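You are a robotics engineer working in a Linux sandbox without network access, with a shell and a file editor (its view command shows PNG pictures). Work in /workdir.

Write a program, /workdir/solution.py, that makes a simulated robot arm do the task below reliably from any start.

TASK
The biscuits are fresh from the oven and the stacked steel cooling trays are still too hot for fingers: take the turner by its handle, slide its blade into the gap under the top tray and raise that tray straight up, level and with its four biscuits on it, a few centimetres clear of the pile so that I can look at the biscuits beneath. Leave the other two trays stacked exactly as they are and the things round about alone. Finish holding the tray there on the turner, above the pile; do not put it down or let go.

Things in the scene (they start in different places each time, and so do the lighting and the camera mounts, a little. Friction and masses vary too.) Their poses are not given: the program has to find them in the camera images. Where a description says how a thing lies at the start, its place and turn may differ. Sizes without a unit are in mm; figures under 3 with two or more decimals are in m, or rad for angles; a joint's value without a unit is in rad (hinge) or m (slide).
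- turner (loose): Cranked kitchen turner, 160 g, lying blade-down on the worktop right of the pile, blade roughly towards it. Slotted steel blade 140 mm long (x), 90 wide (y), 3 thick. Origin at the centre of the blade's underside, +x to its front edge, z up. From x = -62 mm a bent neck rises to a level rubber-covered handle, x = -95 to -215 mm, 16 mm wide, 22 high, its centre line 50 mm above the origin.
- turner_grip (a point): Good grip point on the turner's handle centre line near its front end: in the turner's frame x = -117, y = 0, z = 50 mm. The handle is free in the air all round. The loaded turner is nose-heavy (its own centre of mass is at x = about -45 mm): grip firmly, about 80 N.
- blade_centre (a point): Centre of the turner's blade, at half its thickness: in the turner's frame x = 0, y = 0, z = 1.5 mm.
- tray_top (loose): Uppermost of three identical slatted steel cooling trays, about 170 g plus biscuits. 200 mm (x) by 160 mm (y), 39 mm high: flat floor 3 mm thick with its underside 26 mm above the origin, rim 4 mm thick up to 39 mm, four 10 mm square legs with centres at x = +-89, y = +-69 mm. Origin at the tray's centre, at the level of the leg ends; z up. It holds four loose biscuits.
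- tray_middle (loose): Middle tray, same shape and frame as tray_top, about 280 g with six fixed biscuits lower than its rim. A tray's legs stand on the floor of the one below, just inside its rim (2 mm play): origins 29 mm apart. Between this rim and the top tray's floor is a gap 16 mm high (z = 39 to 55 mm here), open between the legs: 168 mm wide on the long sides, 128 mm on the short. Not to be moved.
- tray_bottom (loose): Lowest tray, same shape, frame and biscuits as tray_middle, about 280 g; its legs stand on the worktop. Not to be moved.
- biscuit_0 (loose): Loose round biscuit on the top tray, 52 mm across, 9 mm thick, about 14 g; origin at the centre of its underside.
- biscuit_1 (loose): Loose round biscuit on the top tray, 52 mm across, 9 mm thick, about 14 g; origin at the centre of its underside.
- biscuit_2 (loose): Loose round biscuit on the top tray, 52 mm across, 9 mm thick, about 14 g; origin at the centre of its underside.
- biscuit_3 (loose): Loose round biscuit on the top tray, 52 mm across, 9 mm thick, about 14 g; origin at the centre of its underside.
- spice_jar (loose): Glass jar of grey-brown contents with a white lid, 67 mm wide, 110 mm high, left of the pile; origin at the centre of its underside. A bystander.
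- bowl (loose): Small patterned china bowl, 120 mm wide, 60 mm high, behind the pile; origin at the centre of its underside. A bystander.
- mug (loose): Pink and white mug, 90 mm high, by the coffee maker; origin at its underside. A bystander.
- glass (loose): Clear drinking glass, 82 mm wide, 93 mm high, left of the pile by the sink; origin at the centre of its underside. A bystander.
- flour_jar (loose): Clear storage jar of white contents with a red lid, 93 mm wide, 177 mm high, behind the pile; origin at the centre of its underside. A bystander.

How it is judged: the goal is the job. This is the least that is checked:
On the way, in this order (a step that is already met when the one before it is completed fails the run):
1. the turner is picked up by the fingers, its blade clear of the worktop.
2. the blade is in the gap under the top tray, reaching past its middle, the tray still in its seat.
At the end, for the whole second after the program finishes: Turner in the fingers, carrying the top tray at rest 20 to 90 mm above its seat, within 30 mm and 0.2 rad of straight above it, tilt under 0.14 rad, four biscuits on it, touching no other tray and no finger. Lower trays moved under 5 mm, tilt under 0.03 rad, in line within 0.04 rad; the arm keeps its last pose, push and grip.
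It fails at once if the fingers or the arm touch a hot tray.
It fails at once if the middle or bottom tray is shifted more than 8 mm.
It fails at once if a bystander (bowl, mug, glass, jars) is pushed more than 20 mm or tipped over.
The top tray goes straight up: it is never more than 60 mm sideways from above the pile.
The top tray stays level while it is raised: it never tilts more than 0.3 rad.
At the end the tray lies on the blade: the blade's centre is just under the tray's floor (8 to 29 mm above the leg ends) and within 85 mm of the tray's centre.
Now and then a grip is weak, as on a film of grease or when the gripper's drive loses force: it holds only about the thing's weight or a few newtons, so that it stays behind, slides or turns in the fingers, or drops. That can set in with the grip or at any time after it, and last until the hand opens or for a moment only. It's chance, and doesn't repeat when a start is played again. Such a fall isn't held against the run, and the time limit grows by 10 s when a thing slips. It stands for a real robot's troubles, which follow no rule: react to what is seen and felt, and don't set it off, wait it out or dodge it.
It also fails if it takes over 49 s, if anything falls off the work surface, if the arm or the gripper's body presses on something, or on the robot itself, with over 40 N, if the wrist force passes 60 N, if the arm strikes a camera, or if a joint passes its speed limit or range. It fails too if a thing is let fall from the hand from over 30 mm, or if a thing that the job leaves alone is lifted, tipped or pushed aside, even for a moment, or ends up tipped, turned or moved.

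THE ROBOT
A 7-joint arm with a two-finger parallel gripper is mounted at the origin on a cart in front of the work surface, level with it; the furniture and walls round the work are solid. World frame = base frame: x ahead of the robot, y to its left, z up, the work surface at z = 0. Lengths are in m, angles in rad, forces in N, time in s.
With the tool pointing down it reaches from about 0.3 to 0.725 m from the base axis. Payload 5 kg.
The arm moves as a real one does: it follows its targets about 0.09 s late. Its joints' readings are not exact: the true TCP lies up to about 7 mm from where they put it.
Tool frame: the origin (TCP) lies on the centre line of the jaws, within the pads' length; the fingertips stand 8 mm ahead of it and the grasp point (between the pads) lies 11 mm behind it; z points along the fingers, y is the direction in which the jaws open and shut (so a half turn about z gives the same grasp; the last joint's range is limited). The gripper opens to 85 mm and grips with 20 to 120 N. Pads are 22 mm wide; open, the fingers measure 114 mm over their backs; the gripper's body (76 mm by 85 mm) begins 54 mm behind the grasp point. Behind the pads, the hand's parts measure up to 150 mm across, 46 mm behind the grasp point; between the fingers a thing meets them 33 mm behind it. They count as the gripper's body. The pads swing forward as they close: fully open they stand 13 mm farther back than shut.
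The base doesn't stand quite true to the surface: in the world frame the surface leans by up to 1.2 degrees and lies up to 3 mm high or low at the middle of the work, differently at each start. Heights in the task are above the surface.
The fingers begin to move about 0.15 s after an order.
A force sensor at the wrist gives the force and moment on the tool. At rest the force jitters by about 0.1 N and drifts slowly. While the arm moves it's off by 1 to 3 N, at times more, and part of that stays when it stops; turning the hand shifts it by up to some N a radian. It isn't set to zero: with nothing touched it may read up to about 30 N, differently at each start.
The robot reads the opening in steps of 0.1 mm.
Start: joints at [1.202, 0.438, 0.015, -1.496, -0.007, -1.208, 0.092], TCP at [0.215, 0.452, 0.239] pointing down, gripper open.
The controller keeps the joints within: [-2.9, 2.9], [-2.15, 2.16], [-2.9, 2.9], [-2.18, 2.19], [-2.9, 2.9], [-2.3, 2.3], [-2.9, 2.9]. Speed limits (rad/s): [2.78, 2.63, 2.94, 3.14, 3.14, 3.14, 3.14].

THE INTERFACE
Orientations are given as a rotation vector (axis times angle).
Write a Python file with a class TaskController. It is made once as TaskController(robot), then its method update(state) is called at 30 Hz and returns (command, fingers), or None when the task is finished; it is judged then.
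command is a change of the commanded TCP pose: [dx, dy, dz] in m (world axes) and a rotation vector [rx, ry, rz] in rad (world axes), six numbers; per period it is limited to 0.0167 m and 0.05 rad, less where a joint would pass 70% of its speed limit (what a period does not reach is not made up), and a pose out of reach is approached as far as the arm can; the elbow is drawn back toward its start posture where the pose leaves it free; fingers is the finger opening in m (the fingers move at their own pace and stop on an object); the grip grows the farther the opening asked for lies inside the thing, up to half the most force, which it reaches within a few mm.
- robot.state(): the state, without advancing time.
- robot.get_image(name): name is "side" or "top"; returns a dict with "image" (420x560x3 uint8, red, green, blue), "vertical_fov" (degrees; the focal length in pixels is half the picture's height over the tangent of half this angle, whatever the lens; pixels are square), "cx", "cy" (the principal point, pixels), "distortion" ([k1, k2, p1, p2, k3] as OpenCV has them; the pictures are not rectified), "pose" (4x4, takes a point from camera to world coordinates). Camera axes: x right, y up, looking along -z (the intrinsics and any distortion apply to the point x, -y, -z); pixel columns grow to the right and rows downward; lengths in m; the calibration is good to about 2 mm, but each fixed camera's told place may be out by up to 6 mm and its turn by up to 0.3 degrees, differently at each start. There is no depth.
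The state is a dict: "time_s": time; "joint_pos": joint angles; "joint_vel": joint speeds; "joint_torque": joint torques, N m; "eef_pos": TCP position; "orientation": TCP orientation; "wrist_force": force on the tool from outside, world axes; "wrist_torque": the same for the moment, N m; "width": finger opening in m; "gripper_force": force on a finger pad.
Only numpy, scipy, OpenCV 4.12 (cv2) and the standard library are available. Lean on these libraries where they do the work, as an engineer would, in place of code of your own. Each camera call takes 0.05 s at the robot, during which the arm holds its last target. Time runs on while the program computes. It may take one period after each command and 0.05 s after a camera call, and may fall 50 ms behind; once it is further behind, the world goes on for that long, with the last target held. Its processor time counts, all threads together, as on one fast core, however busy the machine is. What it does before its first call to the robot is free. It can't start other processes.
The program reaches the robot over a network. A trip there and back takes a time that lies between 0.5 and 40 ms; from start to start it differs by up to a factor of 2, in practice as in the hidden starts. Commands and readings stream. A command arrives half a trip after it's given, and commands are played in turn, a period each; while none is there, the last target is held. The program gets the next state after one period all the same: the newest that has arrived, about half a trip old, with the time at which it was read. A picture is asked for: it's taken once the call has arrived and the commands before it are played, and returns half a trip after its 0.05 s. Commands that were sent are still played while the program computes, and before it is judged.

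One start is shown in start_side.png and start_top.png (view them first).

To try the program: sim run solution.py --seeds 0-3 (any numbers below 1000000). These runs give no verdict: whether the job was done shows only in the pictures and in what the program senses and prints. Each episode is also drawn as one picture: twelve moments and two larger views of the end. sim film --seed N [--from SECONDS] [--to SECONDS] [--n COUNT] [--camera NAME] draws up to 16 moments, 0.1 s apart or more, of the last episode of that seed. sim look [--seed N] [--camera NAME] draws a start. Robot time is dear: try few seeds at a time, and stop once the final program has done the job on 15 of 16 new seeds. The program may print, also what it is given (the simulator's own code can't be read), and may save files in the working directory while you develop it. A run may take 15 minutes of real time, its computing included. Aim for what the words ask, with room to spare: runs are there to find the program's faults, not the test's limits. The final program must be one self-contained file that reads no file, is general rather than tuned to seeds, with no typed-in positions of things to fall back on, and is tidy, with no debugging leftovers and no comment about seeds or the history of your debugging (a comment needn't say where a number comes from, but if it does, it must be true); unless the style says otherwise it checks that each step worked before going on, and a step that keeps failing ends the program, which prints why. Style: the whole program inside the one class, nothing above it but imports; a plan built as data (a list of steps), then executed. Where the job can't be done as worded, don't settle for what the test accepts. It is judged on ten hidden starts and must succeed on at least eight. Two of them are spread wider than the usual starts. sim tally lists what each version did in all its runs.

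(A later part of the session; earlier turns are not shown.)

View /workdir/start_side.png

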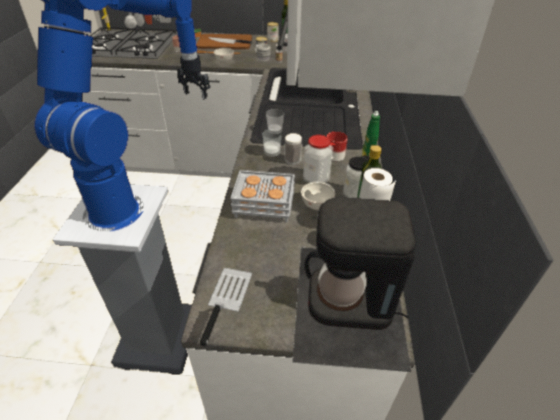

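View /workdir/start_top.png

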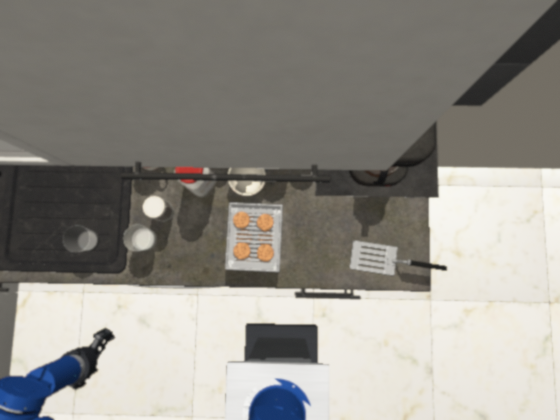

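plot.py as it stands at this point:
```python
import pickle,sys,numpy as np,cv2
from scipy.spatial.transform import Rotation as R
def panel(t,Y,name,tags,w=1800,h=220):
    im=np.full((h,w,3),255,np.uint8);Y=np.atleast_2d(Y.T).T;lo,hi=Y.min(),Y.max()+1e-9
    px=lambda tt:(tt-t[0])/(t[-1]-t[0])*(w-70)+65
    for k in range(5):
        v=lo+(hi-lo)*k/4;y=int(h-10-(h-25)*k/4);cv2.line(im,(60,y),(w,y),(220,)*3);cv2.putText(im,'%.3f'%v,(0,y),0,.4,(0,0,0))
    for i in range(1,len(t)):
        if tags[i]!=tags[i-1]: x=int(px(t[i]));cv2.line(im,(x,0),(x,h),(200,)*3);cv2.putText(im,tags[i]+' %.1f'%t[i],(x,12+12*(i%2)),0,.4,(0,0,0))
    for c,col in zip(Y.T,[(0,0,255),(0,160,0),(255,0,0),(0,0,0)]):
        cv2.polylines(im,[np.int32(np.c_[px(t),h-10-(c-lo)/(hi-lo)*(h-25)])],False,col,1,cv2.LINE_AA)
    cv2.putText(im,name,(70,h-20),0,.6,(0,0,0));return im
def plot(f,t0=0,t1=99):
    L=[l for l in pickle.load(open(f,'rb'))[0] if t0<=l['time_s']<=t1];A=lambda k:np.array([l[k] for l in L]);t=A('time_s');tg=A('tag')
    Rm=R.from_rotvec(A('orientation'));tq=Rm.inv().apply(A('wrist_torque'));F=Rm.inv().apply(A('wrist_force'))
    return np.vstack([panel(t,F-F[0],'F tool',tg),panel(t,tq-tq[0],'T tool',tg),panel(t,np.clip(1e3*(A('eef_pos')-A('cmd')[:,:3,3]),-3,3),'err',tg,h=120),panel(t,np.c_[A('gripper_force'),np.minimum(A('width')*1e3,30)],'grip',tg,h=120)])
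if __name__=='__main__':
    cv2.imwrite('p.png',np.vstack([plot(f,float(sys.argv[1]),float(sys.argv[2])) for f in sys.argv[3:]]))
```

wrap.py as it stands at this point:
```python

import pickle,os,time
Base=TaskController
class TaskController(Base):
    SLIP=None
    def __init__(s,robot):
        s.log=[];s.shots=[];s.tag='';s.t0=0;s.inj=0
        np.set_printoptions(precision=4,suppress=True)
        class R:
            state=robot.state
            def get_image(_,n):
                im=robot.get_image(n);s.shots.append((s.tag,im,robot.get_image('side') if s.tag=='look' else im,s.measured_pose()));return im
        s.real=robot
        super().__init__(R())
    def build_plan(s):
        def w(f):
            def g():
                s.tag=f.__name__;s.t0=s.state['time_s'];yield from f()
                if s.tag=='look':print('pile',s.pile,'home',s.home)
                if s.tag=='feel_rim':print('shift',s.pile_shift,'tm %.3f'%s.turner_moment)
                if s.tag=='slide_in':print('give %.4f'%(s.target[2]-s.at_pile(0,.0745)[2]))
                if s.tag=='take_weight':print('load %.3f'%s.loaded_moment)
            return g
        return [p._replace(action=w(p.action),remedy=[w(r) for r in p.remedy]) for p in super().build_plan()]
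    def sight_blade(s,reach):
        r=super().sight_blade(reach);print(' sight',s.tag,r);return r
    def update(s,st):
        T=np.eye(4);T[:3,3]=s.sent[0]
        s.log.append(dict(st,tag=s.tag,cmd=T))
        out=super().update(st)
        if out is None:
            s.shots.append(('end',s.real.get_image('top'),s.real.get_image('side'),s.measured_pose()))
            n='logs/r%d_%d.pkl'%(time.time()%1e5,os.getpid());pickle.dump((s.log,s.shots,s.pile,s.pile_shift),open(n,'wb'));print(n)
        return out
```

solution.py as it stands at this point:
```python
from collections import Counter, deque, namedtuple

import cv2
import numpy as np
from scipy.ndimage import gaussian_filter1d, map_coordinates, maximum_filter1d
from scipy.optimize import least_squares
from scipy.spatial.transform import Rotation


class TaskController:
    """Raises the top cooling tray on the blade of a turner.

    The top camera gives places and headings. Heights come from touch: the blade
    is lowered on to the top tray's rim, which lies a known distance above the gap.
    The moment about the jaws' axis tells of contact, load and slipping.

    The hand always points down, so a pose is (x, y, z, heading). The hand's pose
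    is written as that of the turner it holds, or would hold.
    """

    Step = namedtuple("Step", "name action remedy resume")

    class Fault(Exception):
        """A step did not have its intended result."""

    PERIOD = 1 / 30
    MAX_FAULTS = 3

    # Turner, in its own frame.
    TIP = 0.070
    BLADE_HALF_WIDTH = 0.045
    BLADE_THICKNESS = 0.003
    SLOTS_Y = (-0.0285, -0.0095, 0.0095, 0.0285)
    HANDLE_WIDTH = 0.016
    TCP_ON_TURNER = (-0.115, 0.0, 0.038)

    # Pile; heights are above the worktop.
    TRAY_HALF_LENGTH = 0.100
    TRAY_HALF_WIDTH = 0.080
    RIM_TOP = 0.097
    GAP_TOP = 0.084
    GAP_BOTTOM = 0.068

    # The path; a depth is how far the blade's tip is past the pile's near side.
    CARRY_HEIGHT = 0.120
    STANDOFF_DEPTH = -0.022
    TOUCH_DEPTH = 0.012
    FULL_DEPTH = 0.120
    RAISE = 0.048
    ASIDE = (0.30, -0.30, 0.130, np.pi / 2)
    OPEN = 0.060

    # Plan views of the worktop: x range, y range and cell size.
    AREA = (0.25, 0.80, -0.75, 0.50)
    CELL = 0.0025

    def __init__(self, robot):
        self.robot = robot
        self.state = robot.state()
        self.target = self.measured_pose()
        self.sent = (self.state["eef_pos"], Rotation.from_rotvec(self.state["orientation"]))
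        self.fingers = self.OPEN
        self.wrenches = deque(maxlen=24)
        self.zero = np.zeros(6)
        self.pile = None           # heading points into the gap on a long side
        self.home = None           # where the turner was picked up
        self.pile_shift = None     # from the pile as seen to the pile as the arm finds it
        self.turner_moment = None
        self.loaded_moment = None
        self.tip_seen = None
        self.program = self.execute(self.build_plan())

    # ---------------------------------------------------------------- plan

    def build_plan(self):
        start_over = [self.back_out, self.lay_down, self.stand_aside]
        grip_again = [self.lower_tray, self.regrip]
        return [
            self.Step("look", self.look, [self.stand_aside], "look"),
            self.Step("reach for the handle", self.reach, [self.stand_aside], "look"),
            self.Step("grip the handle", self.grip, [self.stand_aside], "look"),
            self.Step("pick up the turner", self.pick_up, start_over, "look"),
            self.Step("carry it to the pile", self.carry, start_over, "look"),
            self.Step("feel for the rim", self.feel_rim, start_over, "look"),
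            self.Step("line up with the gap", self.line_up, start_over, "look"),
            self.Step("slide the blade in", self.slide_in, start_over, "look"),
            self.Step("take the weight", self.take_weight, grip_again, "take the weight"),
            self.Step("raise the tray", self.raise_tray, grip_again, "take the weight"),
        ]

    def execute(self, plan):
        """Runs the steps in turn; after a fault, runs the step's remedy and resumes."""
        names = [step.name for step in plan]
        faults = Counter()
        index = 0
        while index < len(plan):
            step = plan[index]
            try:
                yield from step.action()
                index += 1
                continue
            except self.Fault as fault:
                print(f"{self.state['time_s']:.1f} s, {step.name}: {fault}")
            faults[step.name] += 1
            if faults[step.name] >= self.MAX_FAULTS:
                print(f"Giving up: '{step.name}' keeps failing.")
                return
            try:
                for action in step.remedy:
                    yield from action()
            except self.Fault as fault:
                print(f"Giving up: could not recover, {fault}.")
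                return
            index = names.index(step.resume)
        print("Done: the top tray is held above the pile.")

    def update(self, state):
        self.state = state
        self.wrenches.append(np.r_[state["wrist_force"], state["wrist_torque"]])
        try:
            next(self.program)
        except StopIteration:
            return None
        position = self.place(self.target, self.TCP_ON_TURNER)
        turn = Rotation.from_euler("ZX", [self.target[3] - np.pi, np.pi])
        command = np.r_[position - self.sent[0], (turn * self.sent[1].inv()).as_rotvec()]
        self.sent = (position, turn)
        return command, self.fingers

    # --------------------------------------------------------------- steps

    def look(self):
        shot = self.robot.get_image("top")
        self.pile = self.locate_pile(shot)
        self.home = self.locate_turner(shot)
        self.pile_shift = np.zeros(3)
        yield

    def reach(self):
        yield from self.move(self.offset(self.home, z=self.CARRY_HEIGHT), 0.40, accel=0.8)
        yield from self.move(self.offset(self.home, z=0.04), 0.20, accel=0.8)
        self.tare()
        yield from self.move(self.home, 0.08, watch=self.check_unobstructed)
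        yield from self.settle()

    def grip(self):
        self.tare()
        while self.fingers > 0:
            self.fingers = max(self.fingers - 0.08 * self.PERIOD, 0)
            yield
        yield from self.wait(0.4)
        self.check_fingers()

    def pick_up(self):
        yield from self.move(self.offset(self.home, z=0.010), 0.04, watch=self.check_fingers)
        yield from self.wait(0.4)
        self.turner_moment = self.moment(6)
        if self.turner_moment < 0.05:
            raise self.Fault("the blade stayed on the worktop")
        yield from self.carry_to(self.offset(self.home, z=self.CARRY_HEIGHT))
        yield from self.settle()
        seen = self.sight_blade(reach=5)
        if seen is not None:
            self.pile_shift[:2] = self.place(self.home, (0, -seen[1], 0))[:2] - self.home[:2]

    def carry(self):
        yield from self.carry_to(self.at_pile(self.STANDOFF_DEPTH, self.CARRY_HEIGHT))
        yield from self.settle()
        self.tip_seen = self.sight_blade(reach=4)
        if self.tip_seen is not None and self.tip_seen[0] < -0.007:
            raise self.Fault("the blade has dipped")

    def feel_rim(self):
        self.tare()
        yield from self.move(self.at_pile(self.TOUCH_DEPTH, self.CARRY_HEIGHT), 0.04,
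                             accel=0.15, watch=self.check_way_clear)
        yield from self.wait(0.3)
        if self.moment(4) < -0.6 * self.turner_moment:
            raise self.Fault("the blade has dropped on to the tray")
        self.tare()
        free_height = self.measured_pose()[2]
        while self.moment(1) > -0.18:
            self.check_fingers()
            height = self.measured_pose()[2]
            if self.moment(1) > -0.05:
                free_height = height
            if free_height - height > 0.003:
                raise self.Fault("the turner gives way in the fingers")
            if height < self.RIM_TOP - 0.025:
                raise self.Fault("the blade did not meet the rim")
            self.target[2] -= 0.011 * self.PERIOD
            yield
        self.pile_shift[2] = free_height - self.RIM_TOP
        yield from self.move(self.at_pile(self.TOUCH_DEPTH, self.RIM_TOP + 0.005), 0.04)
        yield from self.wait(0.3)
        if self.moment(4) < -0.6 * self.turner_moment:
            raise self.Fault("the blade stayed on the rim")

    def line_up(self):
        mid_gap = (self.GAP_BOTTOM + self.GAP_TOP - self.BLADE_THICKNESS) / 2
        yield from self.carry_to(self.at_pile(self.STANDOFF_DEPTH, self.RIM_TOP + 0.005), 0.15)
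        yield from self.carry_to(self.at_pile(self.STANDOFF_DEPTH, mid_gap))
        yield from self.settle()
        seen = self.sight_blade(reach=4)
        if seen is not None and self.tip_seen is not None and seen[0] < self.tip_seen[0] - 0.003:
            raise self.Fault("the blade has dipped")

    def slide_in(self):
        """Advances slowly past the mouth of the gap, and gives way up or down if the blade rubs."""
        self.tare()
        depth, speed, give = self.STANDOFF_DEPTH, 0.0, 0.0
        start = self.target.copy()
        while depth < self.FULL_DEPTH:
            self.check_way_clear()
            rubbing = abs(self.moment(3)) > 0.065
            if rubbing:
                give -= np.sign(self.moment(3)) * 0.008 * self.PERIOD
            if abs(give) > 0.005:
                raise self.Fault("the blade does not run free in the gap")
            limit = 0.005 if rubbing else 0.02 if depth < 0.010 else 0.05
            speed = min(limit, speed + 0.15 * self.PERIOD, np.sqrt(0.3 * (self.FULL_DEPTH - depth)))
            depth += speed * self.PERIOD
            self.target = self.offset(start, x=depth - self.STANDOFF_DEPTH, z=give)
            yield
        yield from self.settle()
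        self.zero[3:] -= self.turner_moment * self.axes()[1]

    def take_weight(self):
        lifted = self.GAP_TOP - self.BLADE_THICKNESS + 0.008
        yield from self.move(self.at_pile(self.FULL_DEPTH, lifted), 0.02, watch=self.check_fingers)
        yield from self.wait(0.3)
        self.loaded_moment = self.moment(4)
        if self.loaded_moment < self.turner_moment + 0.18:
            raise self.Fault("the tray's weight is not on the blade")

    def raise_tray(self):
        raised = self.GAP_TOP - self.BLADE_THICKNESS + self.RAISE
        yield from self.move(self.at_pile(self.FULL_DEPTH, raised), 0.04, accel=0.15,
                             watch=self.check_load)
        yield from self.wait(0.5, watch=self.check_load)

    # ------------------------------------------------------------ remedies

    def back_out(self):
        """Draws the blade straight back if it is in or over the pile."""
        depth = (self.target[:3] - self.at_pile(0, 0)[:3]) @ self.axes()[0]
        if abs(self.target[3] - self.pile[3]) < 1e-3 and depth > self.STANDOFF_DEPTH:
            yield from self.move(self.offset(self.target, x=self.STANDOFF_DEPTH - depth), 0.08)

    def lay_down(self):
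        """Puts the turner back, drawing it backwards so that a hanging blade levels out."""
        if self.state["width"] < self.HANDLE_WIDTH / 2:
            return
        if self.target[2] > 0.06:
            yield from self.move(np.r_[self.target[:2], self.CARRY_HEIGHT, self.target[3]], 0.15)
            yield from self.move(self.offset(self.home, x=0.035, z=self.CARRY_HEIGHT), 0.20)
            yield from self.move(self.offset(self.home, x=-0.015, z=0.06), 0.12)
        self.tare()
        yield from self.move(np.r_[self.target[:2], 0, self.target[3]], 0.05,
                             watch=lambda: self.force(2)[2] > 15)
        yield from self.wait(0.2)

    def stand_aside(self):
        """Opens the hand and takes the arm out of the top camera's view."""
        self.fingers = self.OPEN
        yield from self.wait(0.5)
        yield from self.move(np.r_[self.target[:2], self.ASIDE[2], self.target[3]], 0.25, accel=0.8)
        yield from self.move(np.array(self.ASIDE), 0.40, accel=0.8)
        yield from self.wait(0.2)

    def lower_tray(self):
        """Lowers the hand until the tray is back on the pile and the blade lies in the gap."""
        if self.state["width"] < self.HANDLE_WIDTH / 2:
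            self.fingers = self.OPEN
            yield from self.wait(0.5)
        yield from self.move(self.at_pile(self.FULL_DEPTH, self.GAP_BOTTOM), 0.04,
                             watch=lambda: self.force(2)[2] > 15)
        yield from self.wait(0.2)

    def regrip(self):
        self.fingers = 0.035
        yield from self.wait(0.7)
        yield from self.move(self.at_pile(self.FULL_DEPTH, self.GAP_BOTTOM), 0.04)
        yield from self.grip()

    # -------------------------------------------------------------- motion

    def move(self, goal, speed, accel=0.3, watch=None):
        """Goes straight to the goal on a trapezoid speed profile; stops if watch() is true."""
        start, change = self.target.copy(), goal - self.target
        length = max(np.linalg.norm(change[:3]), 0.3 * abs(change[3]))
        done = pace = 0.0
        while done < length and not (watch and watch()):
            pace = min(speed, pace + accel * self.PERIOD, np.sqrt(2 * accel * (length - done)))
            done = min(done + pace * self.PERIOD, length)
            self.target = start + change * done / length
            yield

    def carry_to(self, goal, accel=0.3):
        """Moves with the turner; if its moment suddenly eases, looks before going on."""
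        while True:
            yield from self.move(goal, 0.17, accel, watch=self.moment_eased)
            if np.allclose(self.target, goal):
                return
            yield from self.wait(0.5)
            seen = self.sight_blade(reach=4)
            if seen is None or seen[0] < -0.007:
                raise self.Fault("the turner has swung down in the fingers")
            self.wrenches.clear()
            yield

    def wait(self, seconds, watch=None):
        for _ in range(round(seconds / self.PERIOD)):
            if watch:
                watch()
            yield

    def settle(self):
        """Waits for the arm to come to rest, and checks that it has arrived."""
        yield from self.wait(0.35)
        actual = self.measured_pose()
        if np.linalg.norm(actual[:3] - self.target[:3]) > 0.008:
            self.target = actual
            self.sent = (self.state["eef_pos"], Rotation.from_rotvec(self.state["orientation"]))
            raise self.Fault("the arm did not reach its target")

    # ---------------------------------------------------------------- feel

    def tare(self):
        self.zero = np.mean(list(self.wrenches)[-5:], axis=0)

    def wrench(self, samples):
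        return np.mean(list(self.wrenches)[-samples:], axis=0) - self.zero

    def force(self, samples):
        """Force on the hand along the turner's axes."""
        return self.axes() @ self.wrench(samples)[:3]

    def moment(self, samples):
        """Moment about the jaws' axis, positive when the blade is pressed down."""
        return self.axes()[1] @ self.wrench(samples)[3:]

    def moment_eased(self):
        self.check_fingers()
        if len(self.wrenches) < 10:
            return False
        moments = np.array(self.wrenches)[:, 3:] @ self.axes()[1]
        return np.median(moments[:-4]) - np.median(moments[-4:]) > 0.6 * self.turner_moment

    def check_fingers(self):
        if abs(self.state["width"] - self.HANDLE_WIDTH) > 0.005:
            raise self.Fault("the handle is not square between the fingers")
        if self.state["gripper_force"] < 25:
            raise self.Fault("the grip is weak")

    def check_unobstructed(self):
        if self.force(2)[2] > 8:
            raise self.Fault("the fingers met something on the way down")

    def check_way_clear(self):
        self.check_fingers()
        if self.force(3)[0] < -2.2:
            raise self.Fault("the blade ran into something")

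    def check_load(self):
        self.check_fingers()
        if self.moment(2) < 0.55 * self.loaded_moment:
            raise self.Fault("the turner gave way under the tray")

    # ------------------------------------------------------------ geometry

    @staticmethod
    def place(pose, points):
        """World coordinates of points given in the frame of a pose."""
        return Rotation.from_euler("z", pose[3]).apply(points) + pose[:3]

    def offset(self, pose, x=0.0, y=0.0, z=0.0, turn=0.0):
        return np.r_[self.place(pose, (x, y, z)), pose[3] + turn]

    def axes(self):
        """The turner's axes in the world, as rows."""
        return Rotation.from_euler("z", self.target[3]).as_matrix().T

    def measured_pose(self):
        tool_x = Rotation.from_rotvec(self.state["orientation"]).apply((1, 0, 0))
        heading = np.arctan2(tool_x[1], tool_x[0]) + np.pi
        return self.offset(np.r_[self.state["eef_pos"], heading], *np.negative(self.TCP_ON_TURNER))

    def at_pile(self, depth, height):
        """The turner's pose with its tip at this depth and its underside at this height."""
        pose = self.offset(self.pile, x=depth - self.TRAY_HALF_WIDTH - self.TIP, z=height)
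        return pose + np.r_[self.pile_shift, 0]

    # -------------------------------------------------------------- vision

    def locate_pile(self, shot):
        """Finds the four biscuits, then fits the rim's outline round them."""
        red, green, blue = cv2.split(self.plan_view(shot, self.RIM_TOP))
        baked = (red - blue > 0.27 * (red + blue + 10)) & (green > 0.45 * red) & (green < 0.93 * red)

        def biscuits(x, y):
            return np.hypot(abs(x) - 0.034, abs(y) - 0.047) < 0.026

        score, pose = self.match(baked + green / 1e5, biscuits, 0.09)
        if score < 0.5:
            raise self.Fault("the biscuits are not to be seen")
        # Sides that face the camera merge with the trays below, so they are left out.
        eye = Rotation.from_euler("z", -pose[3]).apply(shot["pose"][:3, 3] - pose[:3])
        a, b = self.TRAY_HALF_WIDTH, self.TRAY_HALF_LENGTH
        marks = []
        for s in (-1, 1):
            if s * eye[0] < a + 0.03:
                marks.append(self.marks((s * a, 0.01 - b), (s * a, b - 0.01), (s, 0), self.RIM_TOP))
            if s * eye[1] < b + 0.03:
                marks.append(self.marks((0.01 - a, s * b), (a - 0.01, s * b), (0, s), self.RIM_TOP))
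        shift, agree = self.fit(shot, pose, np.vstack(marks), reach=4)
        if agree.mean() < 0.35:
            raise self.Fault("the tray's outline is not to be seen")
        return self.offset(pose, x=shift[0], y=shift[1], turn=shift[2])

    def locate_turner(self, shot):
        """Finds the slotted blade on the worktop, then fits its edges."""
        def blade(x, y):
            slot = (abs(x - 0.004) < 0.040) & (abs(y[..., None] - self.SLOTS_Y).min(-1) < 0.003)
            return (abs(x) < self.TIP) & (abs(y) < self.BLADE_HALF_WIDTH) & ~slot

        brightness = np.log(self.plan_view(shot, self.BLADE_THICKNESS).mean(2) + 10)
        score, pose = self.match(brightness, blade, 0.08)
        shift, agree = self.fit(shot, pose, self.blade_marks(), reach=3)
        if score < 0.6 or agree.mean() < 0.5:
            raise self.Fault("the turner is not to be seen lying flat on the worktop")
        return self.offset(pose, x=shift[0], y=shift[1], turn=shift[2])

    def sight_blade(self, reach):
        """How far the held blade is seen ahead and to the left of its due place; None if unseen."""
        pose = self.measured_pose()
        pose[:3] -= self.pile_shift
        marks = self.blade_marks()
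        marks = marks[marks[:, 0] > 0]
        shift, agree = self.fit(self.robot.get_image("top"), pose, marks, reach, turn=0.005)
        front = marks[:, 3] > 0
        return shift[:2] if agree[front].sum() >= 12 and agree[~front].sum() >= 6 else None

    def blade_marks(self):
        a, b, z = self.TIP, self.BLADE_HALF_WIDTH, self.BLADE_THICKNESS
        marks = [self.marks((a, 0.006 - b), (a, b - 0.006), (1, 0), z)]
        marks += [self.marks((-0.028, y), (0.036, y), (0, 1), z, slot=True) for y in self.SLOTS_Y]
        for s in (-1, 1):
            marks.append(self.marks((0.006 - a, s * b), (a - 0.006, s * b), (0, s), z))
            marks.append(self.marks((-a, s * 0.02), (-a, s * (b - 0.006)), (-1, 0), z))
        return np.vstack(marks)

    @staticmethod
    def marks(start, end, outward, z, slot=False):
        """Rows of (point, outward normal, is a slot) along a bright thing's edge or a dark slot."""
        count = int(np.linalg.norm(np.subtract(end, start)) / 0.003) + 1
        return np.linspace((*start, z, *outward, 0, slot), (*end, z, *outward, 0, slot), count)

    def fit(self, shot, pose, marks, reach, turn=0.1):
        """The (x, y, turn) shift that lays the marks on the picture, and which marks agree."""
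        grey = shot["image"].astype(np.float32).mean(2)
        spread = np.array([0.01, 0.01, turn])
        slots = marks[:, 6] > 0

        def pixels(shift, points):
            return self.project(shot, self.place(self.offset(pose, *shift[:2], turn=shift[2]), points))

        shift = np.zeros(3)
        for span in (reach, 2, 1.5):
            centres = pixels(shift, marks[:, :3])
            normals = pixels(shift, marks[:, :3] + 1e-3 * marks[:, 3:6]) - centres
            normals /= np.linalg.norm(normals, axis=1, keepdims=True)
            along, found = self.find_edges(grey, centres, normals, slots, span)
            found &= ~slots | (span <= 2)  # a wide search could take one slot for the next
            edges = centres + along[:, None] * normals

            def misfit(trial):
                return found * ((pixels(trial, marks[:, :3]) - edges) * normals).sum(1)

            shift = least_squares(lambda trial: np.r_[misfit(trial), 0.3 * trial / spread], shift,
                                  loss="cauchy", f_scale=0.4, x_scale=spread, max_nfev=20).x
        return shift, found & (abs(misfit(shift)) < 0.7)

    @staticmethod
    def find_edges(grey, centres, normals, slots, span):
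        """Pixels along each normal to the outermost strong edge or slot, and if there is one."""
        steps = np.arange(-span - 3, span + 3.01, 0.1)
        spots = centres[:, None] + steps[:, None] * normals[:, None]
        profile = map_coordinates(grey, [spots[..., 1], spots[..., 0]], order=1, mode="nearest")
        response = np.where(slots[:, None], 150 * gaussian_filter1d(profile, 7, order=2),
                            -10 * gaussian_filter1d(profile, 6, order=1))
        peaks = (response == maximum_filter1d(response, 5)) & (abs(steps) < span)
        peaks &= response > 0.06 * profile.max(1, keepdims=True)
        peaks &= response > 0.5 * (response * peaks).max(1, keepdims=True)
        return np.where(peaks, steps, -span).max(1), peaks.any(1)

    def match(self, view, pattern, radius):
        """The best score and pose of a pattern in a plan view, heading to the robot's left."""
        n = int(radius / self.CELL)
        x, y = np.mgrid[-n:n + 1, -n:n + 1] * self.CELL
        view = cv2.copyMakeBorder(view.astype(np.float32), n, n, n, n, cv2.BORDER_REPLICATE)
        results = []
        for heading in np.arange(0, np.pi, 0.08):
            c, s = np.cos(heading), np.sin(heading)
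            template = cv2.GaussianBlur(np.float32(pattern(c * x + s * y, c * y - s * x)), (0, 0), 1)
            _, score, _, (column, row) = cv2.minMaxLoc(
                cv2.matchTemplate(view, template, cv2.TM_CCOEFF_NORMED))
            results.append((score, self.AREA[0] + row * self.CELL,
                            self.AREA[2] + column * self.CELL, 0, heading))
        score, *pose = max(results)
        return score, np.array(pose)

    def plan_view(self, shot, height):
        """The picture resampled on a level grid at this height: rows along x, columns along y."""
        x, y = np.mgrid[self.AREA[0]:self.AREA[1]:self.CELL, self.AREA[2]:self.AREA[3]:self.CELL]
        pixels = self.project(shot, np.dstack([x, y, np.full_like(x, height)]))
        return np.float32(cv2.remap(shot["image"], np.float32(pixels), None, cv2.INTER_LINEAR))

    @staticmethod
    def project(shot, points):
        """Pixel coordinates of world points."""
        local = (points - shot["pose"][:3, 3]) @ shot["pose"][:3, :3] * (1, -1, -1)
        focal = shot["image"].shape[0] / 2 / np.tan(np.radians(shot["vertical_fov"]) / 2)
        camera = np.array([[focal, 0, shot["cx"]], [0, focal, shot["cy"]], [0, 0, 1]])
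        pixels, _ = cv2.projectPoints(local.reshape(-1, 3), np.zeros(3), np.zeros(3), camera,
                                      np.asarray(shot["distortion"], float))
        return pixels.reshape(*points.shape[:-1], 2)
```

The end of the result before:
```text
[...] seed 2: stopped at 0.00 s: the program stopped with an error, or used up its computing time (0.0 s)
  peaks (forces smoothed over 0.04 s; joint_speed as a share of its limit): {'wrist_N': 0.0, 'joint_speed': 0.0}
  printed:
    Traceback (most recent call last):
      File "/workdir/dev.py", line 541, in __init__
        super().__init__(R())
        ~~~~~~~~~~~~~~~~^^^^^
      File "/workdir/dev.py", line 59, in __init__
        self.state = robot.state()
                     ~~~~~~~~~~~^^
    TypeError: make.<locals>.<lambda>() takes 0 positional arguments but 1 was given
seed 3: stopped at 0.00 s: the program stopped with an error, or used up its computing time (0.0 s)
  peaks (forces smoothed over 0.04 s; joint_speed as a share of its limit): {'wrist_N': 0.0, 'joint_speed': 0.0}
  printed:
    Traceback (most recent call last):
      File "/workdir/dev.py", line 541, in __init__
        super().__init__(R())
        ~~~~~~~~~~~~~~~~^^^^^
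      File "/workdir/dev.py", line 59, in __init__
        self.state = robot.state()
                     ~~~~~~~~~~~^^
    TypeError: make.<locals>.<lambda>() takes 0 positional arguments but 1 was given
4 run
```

```bash
cd /workdir; sed -i 's/state=robot.state$/state=staticmethod(robot.state)/' wrap.py; cat solution.py wrap.py > dev.py; sim run dev.py --seeds 0-3
```

```text
seed 0: ran (31.23 s, 0.79 s of it while the program computed)
  peaks (forces smoothed over 0.04 s; joint_speed as a share of its limit): {'wrist_N': 4.53, 'joint_speed': 0.38}
  printed:
    pile [0.5776 0.1629 0.     1.1278] home [ 0.534  -0.2366  0.      1.7322]
    4.6 s, reach for the handle: the arm did not reach its target
    pile [0.5776 0.1629 0.     1.1278] home [ 0.534  -0.2366  0.      1.732 ]
     sight pick_up [0.0016 0.0001]
     sight carry [ 0.0041 -0.0059]
    shift [0.0001 0.     0.0085] tm 0.110
     sight line_up [ 0.0054 -0.006 ]
    give -0.0040
    load 0.483
    Done: the top tray is held above the pile.
    logs/r14211_1444.pkl
seed 1: ran (23.92 s, 0.43 s of it while the program computed)
  peaks (forces smoothed over 0.04 s; joint_speed as a share of its limit): {'wrist_N': 4.3, 'joint_speed': 0.28}
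  printed:
    pile [0.5092 0.1091 0.     1.4562] home [ 0.5194 -0.096   0.      1.521 ]
     sight pick_up [-0.0007  0.0032]
     sight carry [-0.0003 -0.0004]
    shift [ 0.0032 -0.0002  0.002 ] tm 0.102
     sight line_up [0.0003 0.    ]
    give 0.0000
    load 0.434
    Done: the top tray is held above the pile.
    logs/r14202_1449.pkl
seed 2: ran (24.47 s, 0.37 s of it while the program computed)
  peaks (forces smoothed over 0.04 s; joint_speed as a share of its limit): {'wrist_N': 3.86, 'joint_speed': 0.33}
  printed:
    pile [0.5027 0.1026 0.     1.3808] home [ 0.5881 -0.1728  0.      1.6078]
     sight pick_up [-0.0006 -0.0015]
     sight carry [ 0.0011 -0.0021]
    shift [-0.0015 -0.0001  0.0028] tm 0.105
     sight line_up [ 0.0015 -0.0018]
    give 0.0000
    load 0.368
    Done: the top tray is held above the pile.
    logs/r14203_1447.pkl
seed 3: ran (24.76 s, 0.38 s of it while the program computed)
  peaks (forces smoothed over 0.04 s; joint_speed as a share of its limit): {'wrist_N': 4.14, 'joint_speed': 0.39}
  printed:
    pile [0.4967 0.0554 0.     1.487 ] home [ 0.4689 -0.3079  0.      1.4013]
     sight pick_up [0.0009 0.0002]
     sight carry [-0.001  -0.0008]
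    shift [ 0.0002 -0.      0.0034] tm 0.111
     sight line_up [-0.0009 -0.0005]
    give 0.0000
    load 0.448
    Done: the top tray is held above the pile.
    logs/r14204_1450.pkl
seed 0 drawn, picture: /workdir/pics/film_35_0.png
seed 1 drawn, picture: /workdir/pics/film_35_1.png
seed 2 drawn, picture: /workdir/pics/film_35_2.png
seed 3 drawn, picture: /workdir/pics/film_35_3.png
4 run
```

```bash
cd /workdir; python3 plot.py 0 99 logs/r14211_1444.pkl logs/r14202_1449.pkl logs/r14203_1447.pkl
```

View /workdir/p.png

View /workdir/pics/film_35_0.png

View /workdir/pics/film_35_2.png

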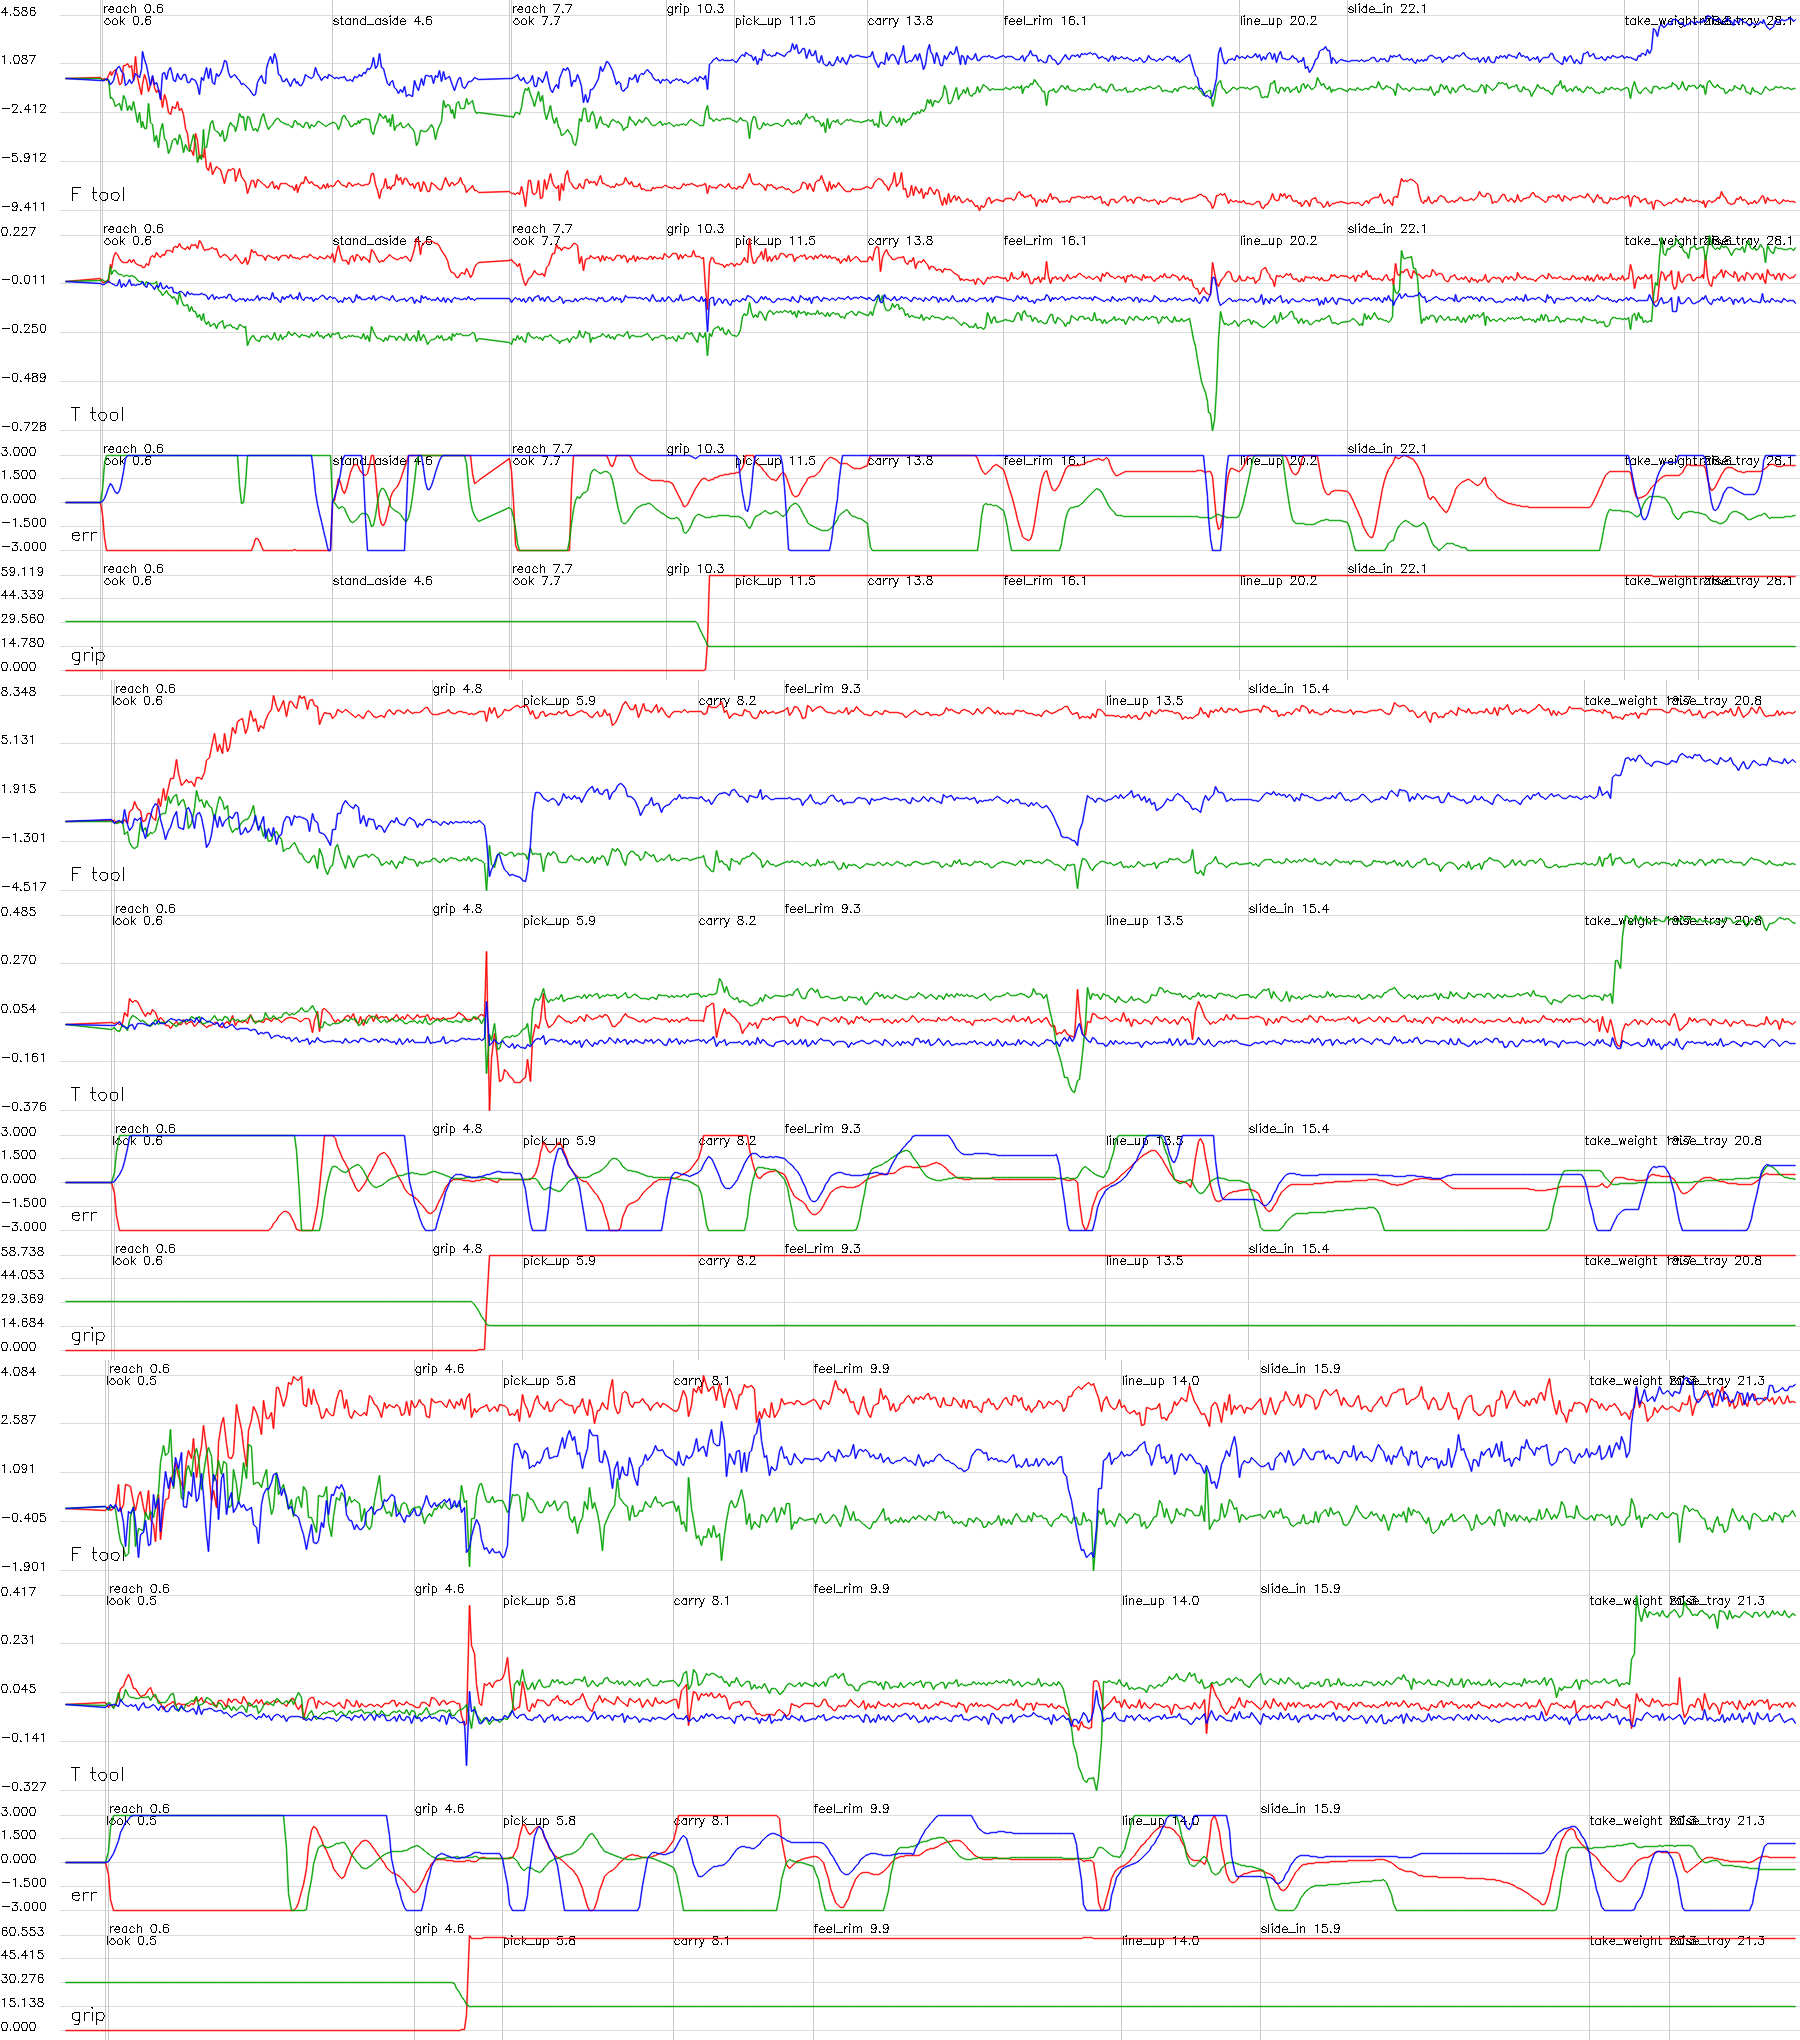

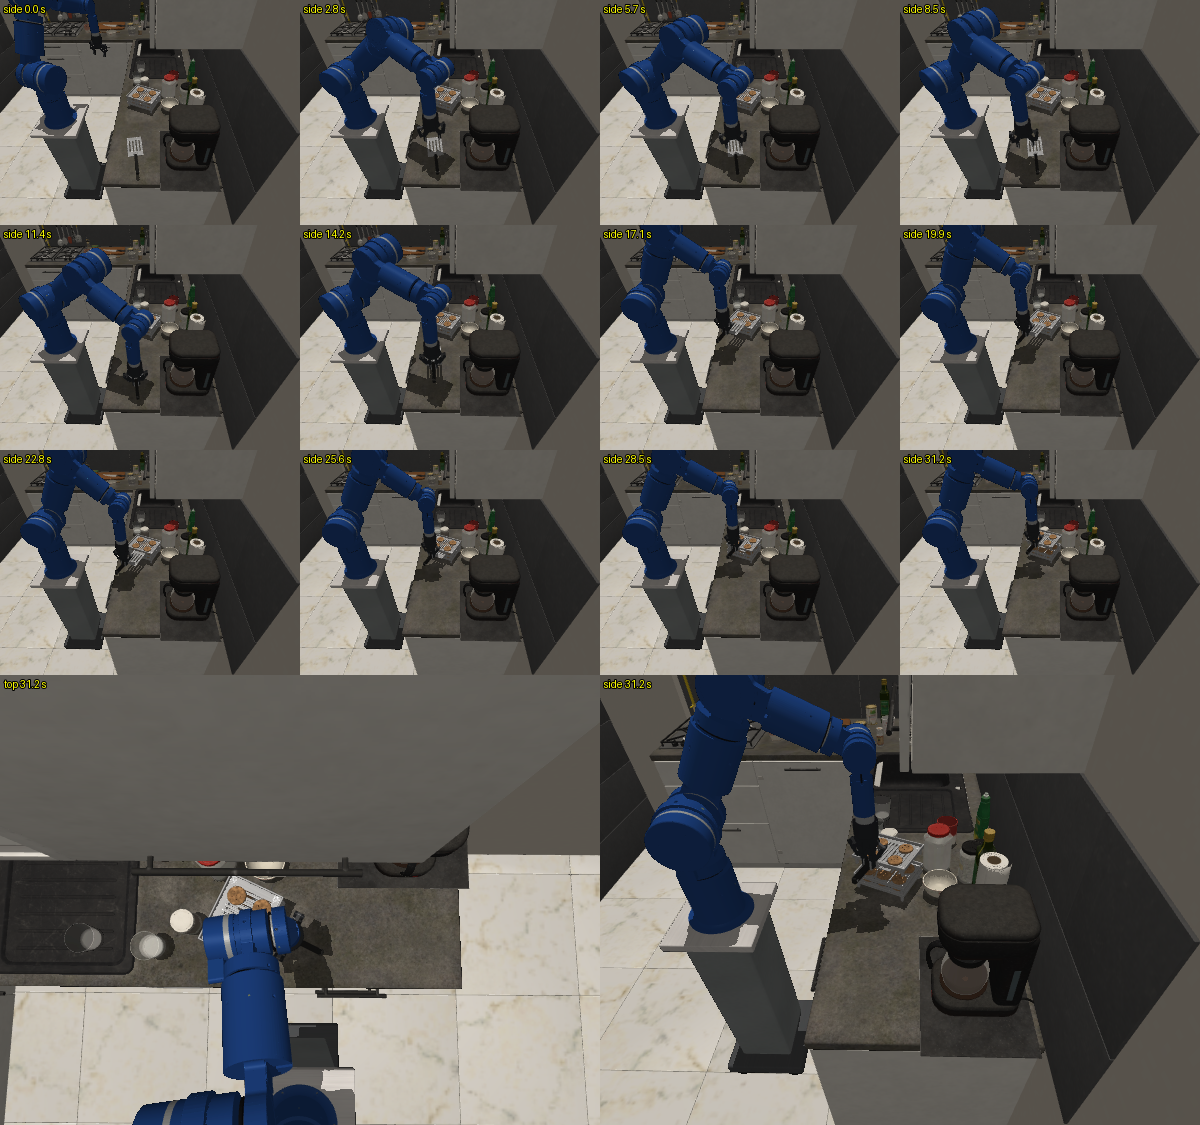

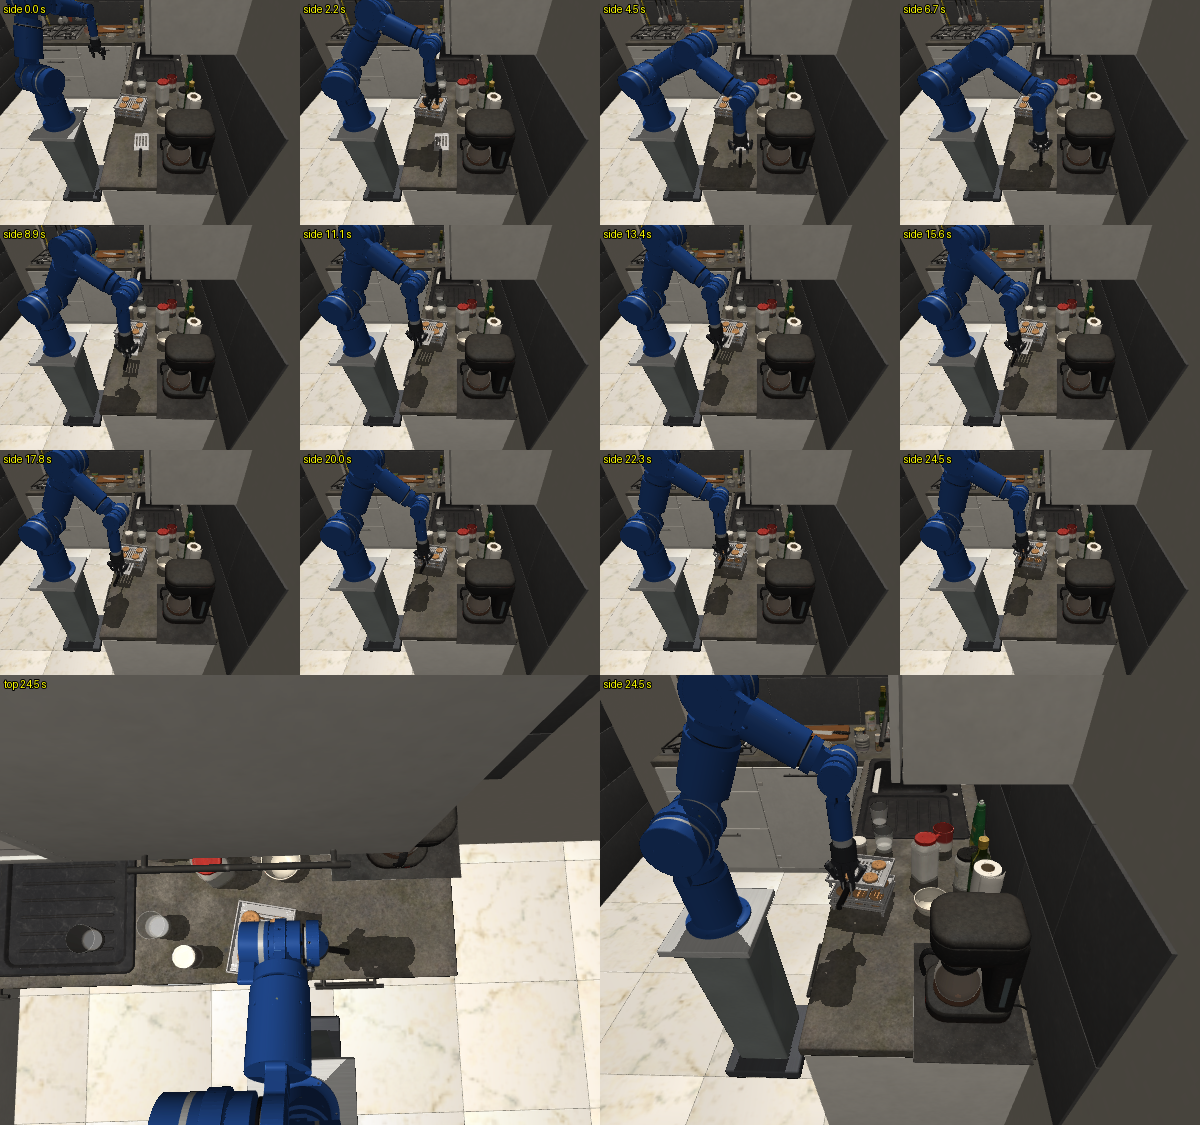

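```bash
cd /workdir; python3 - <<'E'
s=open('solution.py').read()
a=s.index("        position = self.place(self.target, self.TCP_ON_TURNER)"); b=s.index("    # --------------------------------------------------------------- steps")
s=s[:a]+'''        position, turn = self.sent
        wanted = Rotation.from_euler("ZX", [self.target[3] - np.pi, np.pi])
        step = self.limit(self.place(self.target, self.TCP_ON_TURNER) - position, 0.016)
        twist = self.limit((wanted * turn.inv()).as_rotvec(), 0.048)
        self.sent = (position + step, Rotation.from_rotvec(twist) * turn)
        return np.r_[step, twist], self.fingers

'''+s[b:]
a=s.index("    def move(self"); b=s.index("    def carry_to")
s=s[:a]+'''    def move(self, goal, speed, accel=0.3, watch=None):
        """Takes the hand straight to the goal on a trapezoid profile; stops if watch() is true."""
        start = self.offset(self.target, *self.TCP_ON_TURNER)
        change = self.offset(goal, *self.TCP_ON_TURNER) - start
        length = max(np.linalg.norm(change[:3]), 0.3 * abs(change[3]))
        done = pace = 0.0
        while done < length and not (watch and watch()):
            pace = min(speed, pace + accel * self.PERIOD, np.sqrt(2 * accel * (length - done)))
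            done = min(done + pace * self.PERIOD, length)
            self.target = self.turner_pose(start + change * done / length)
            yield

'''+s[b:]
a=s.index("    def settle(self"); b=s.index("    # ---------------------------------------------------------------- feel")
s=s[:a]+'''    def settle(self):
        """Waits for the arm to arrive; makes up once for motion that the controller cut short."""
        for _ in range(2):
            for _ in range(3):
                yield from self.wait(0.35)
                if np.linalg.norm(self.measured_pose()[:3] - self.target[:3]) < 0.004:
                    return
            self.sent = self.measured_tcp()
        self.sent, self.target = self.measured_tcp(), self.measured_pose()
        raise self.Fault("the arm cannot reach its target")

'''+s[b:]
a=s.index("    def measured_pose(self"); b=s.index("    def at_pile")
s=s[:a]+'''    @staticmethod
    def limit(vector, most):
        return vector * most / max(np.linalg.norm(vector), most)

    def turner_pose(self, tcp_pose):
        return self.offset(tcp_pose, *np.negative(self.TCP_ON_TURNER))

    def measured_tcp(self):
        return np.array(self.state["eef_pos"]), Rotation.from_rotvec(self.state["orientation"])

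    def measured_pose(self):
        position, turn = self.measured_tcp()
        tool_x = turn.apply((1, 0, 0))
        return self.turner_pose(np.r_[position, np.arctan2(tool_x[1], tool_x[0]) + np.pi])

'''+s[b:]
s=s.replace('''        self.sent = (self.state["eef_pos"], Rotation.from_rotvec(self.state["orientation"]))
        self.fingers''','''        self.sent = self.measured_tcp()
        self.fingers''')
open('solution.py','w').write(s)
E
cat solution.py wrap.py > dev.py; sim run dev.py --seeds 4-11
```

```text
seed 4: ran (25.34 s, 0.42 s of it while the program computed)
  peaks (forces smoothed over 0.04 s; joint_speed as a share of its limit): {'wrist_N': 4.55, 'joint_speed': 0.4}
  printed:
    pile [0.565  0.1766 0.     1.6548] home [ 0.5816 -0.1924  0.      1.8892]
     sight pick_up [0.0009 0.0062]
     sight carry [-0.0003 -0.0018]
    shift [0.0059 0.002  0.0009] tm 0.123
     sight line_up [ 0.0095 -0.0039]
    give 0.0000
    load 0.490
    Done: the top tray is held above the pile.
    logs/r14308_1559.pkl
seed 5: ran (25.86 s, 0.41 s of it while the program computed)
  peaks (forces smoothed over 0.04 s; joint_speed as a share of its limit): {'wrist_N': 4.54, 'joint_speed': 0.36}
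  printed:
    pile [0.5058 0.2563 0.     1.5336] home [ 0.5479 -0.2739  0.      0.9899]
     sight pick_up [-0.0007  0.0009]
     sight carry None
    shift [ 0.0008 -0.0005  0.0082] tm 0.119
     sight line_up None
    give 0.0000
    load 0.482
    Done: the top tray is held above the pile.
    logs/r14311_1562.pkl
seed 6: ran (25.33 s, 0.38 s of it while the program computed)
  peaks (forces smoothed over 0.04 s; joint_speed as a share of its limit): {'wrist_N': 4.15, 'joint_speed': 0.36}
  printed:
    pile [0.5258 0.167  0.     1.5696] home [ 0.579  -0.2375  0.      1.2697]
     sight pick_up [ 0.0001 -0.0009]
     sight carry [0.0004 0.0021]
    shift [-0.0009  0.0003  0.0034] tm 0.120
     sight line_up [0.0009 0.0029]
    give 0.0000
    load 0.428
    Done: the top tray is held above the pile.
    logs/r14310_1563.pkl
seed 7: ran (25.68 s, 0.42 s of it while the program computed)
  peaks (forces smoothed over 0.04 s; joint_speed as a share of its limit): {'wrist_N': 4.45, 'joint_speed': 0.44}
  printed:
    pile [0.5143 0.1567 0.     1.5575] home [ 0.548  -0.3138  0.      1.623 ]
     sight pick_up [0.0001 0.0005]
     sight carry [-0.0024 -0.0018]
    shift [0.0005 0.     0.0064] tm 0.106
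     sight line_up [-0.0018 -0.0025]
    give 0.0000
    load 0.456
    Done: the top tray is held above the pile.
    logs/r14310_1567.pkl
seed 8: ran (33.7 s, 0.79 s of it while the program computed)
  peaks (forces smoothed over 0.04 s; joint_speed as a share of its limit): {'wrist_N': 14.08, 'joint_speed': 0.41}
  printed:
    pile [0.4957 0.0621 0.     1.4394] home [ 0.5003 -0.3118  0.      1.6428]
    7.2 s, pick up the turner: the blade stayed on the worktop
    pile [0.4957 0.0621 0.     1.4391] home [ 0.4961 -0.3124  0.      1.6425]
     sight pick_up [0.0004 0.0027]
     sight carry [ 0.0007 -0.0034]
    shift [ 0.0027  0.0002 -0.0006] tm 0.116
     sight line_up [ 0.0009 -0.0032]
    give 0.0000
    load 0.490
    Done: the top tray is held above the pile.
    logs/r14358_1594.pkl
seed 9: ran (25.46 s, 0.37 s of it while the program computed)
  peaks (forces smoothed over 0.04 s; joint_speed as a share of its limit): {'wrist_N': 4.38, 'joint_speed': 0.37}
  printed:
    pile [0.5289 0.1872 0.     1.7467] home [ 0.523  -0.1926  0.      1.6612]
     sight pick_up [ 0.0006 -0.0021]
     sight carry [-0.0009 -0.0015]
    shift [-0.0021 -0.0002 -0.0003] tm 0.109
     sight line_up [-0.0009 -0.0016]
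    give 0.0000
    load 0.468
    Done: the top tray is held above the pile.
    logs/r14345_1602.pkl
seed 10: ran (25.61 s, 0.39 s of it while the program computed)
  peaks (forces smoothed over 0.04 s; joint_speed as a share of its limit): {'wrist_N': 3.86, 'joint_speed': 0.4}
  printed:
    pile [ 0.5174 -0.0064  0.      1.3021] home [ 0.5018 -0.2824  0.      1.6992]
     sight pick_up [-0.0006  0.0012]
     sight carry [-0.0008 -0.0017]
     sight carry [-0.0009 -0.0018]
    shift [0.0012 0.0002 0.0027] tm 0.096
     sight line_up [-0.0007 -0.0018]
    give 0.0000
    load 0.397
    Done: the top tray is held above the pile.
    logs/r14345_1605.pkl
seed 11: ran (25.74 s, 0.39 s of it while the program computed)
  peaks (forces smoothed over 0.04 s; joint_speed as a share of its limit): {'wrist_N': 4.78, 'joint_speed': 0.39}
  printed:
    pile [0.576  0.1226 0.     1.012 ] home [ 0.4931 -0.2325  0.      1.1872]
     sight pick_up [-0.0002  0.0048]
     sight carry [ 0.0002 -0.004 ]
    shift [ 0.0045 -0.0018 -0.    ] tm 0.125
     sight line_up [ 0.0004 -0.0035]
    give 0.0000
    load 0.511
    Done: the top tray is held above the pile.
    logs/r14351_1618.pkl
seed 4 drawn, picture: /workdir/pics/film_43_4.png
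seed 5 drawn, picture: /workdir/pics/film_43_5.png
seed 6 drawn, picture: /workdir/pics/film_43_6.png
seed 7 drawn, picture: /workdir/pics/film_43_7.png
seed 8 drawn, picture: /workdir/pics/film_43_8.png
seed 9 drawn, picture: /workdir/pics/film_43_9.png
seed 10 drawn, picture: /workdir/pics/film_43_10.png
seed 11 drawn, picture: /workdir/pics/film_43_11.png
8 run
```

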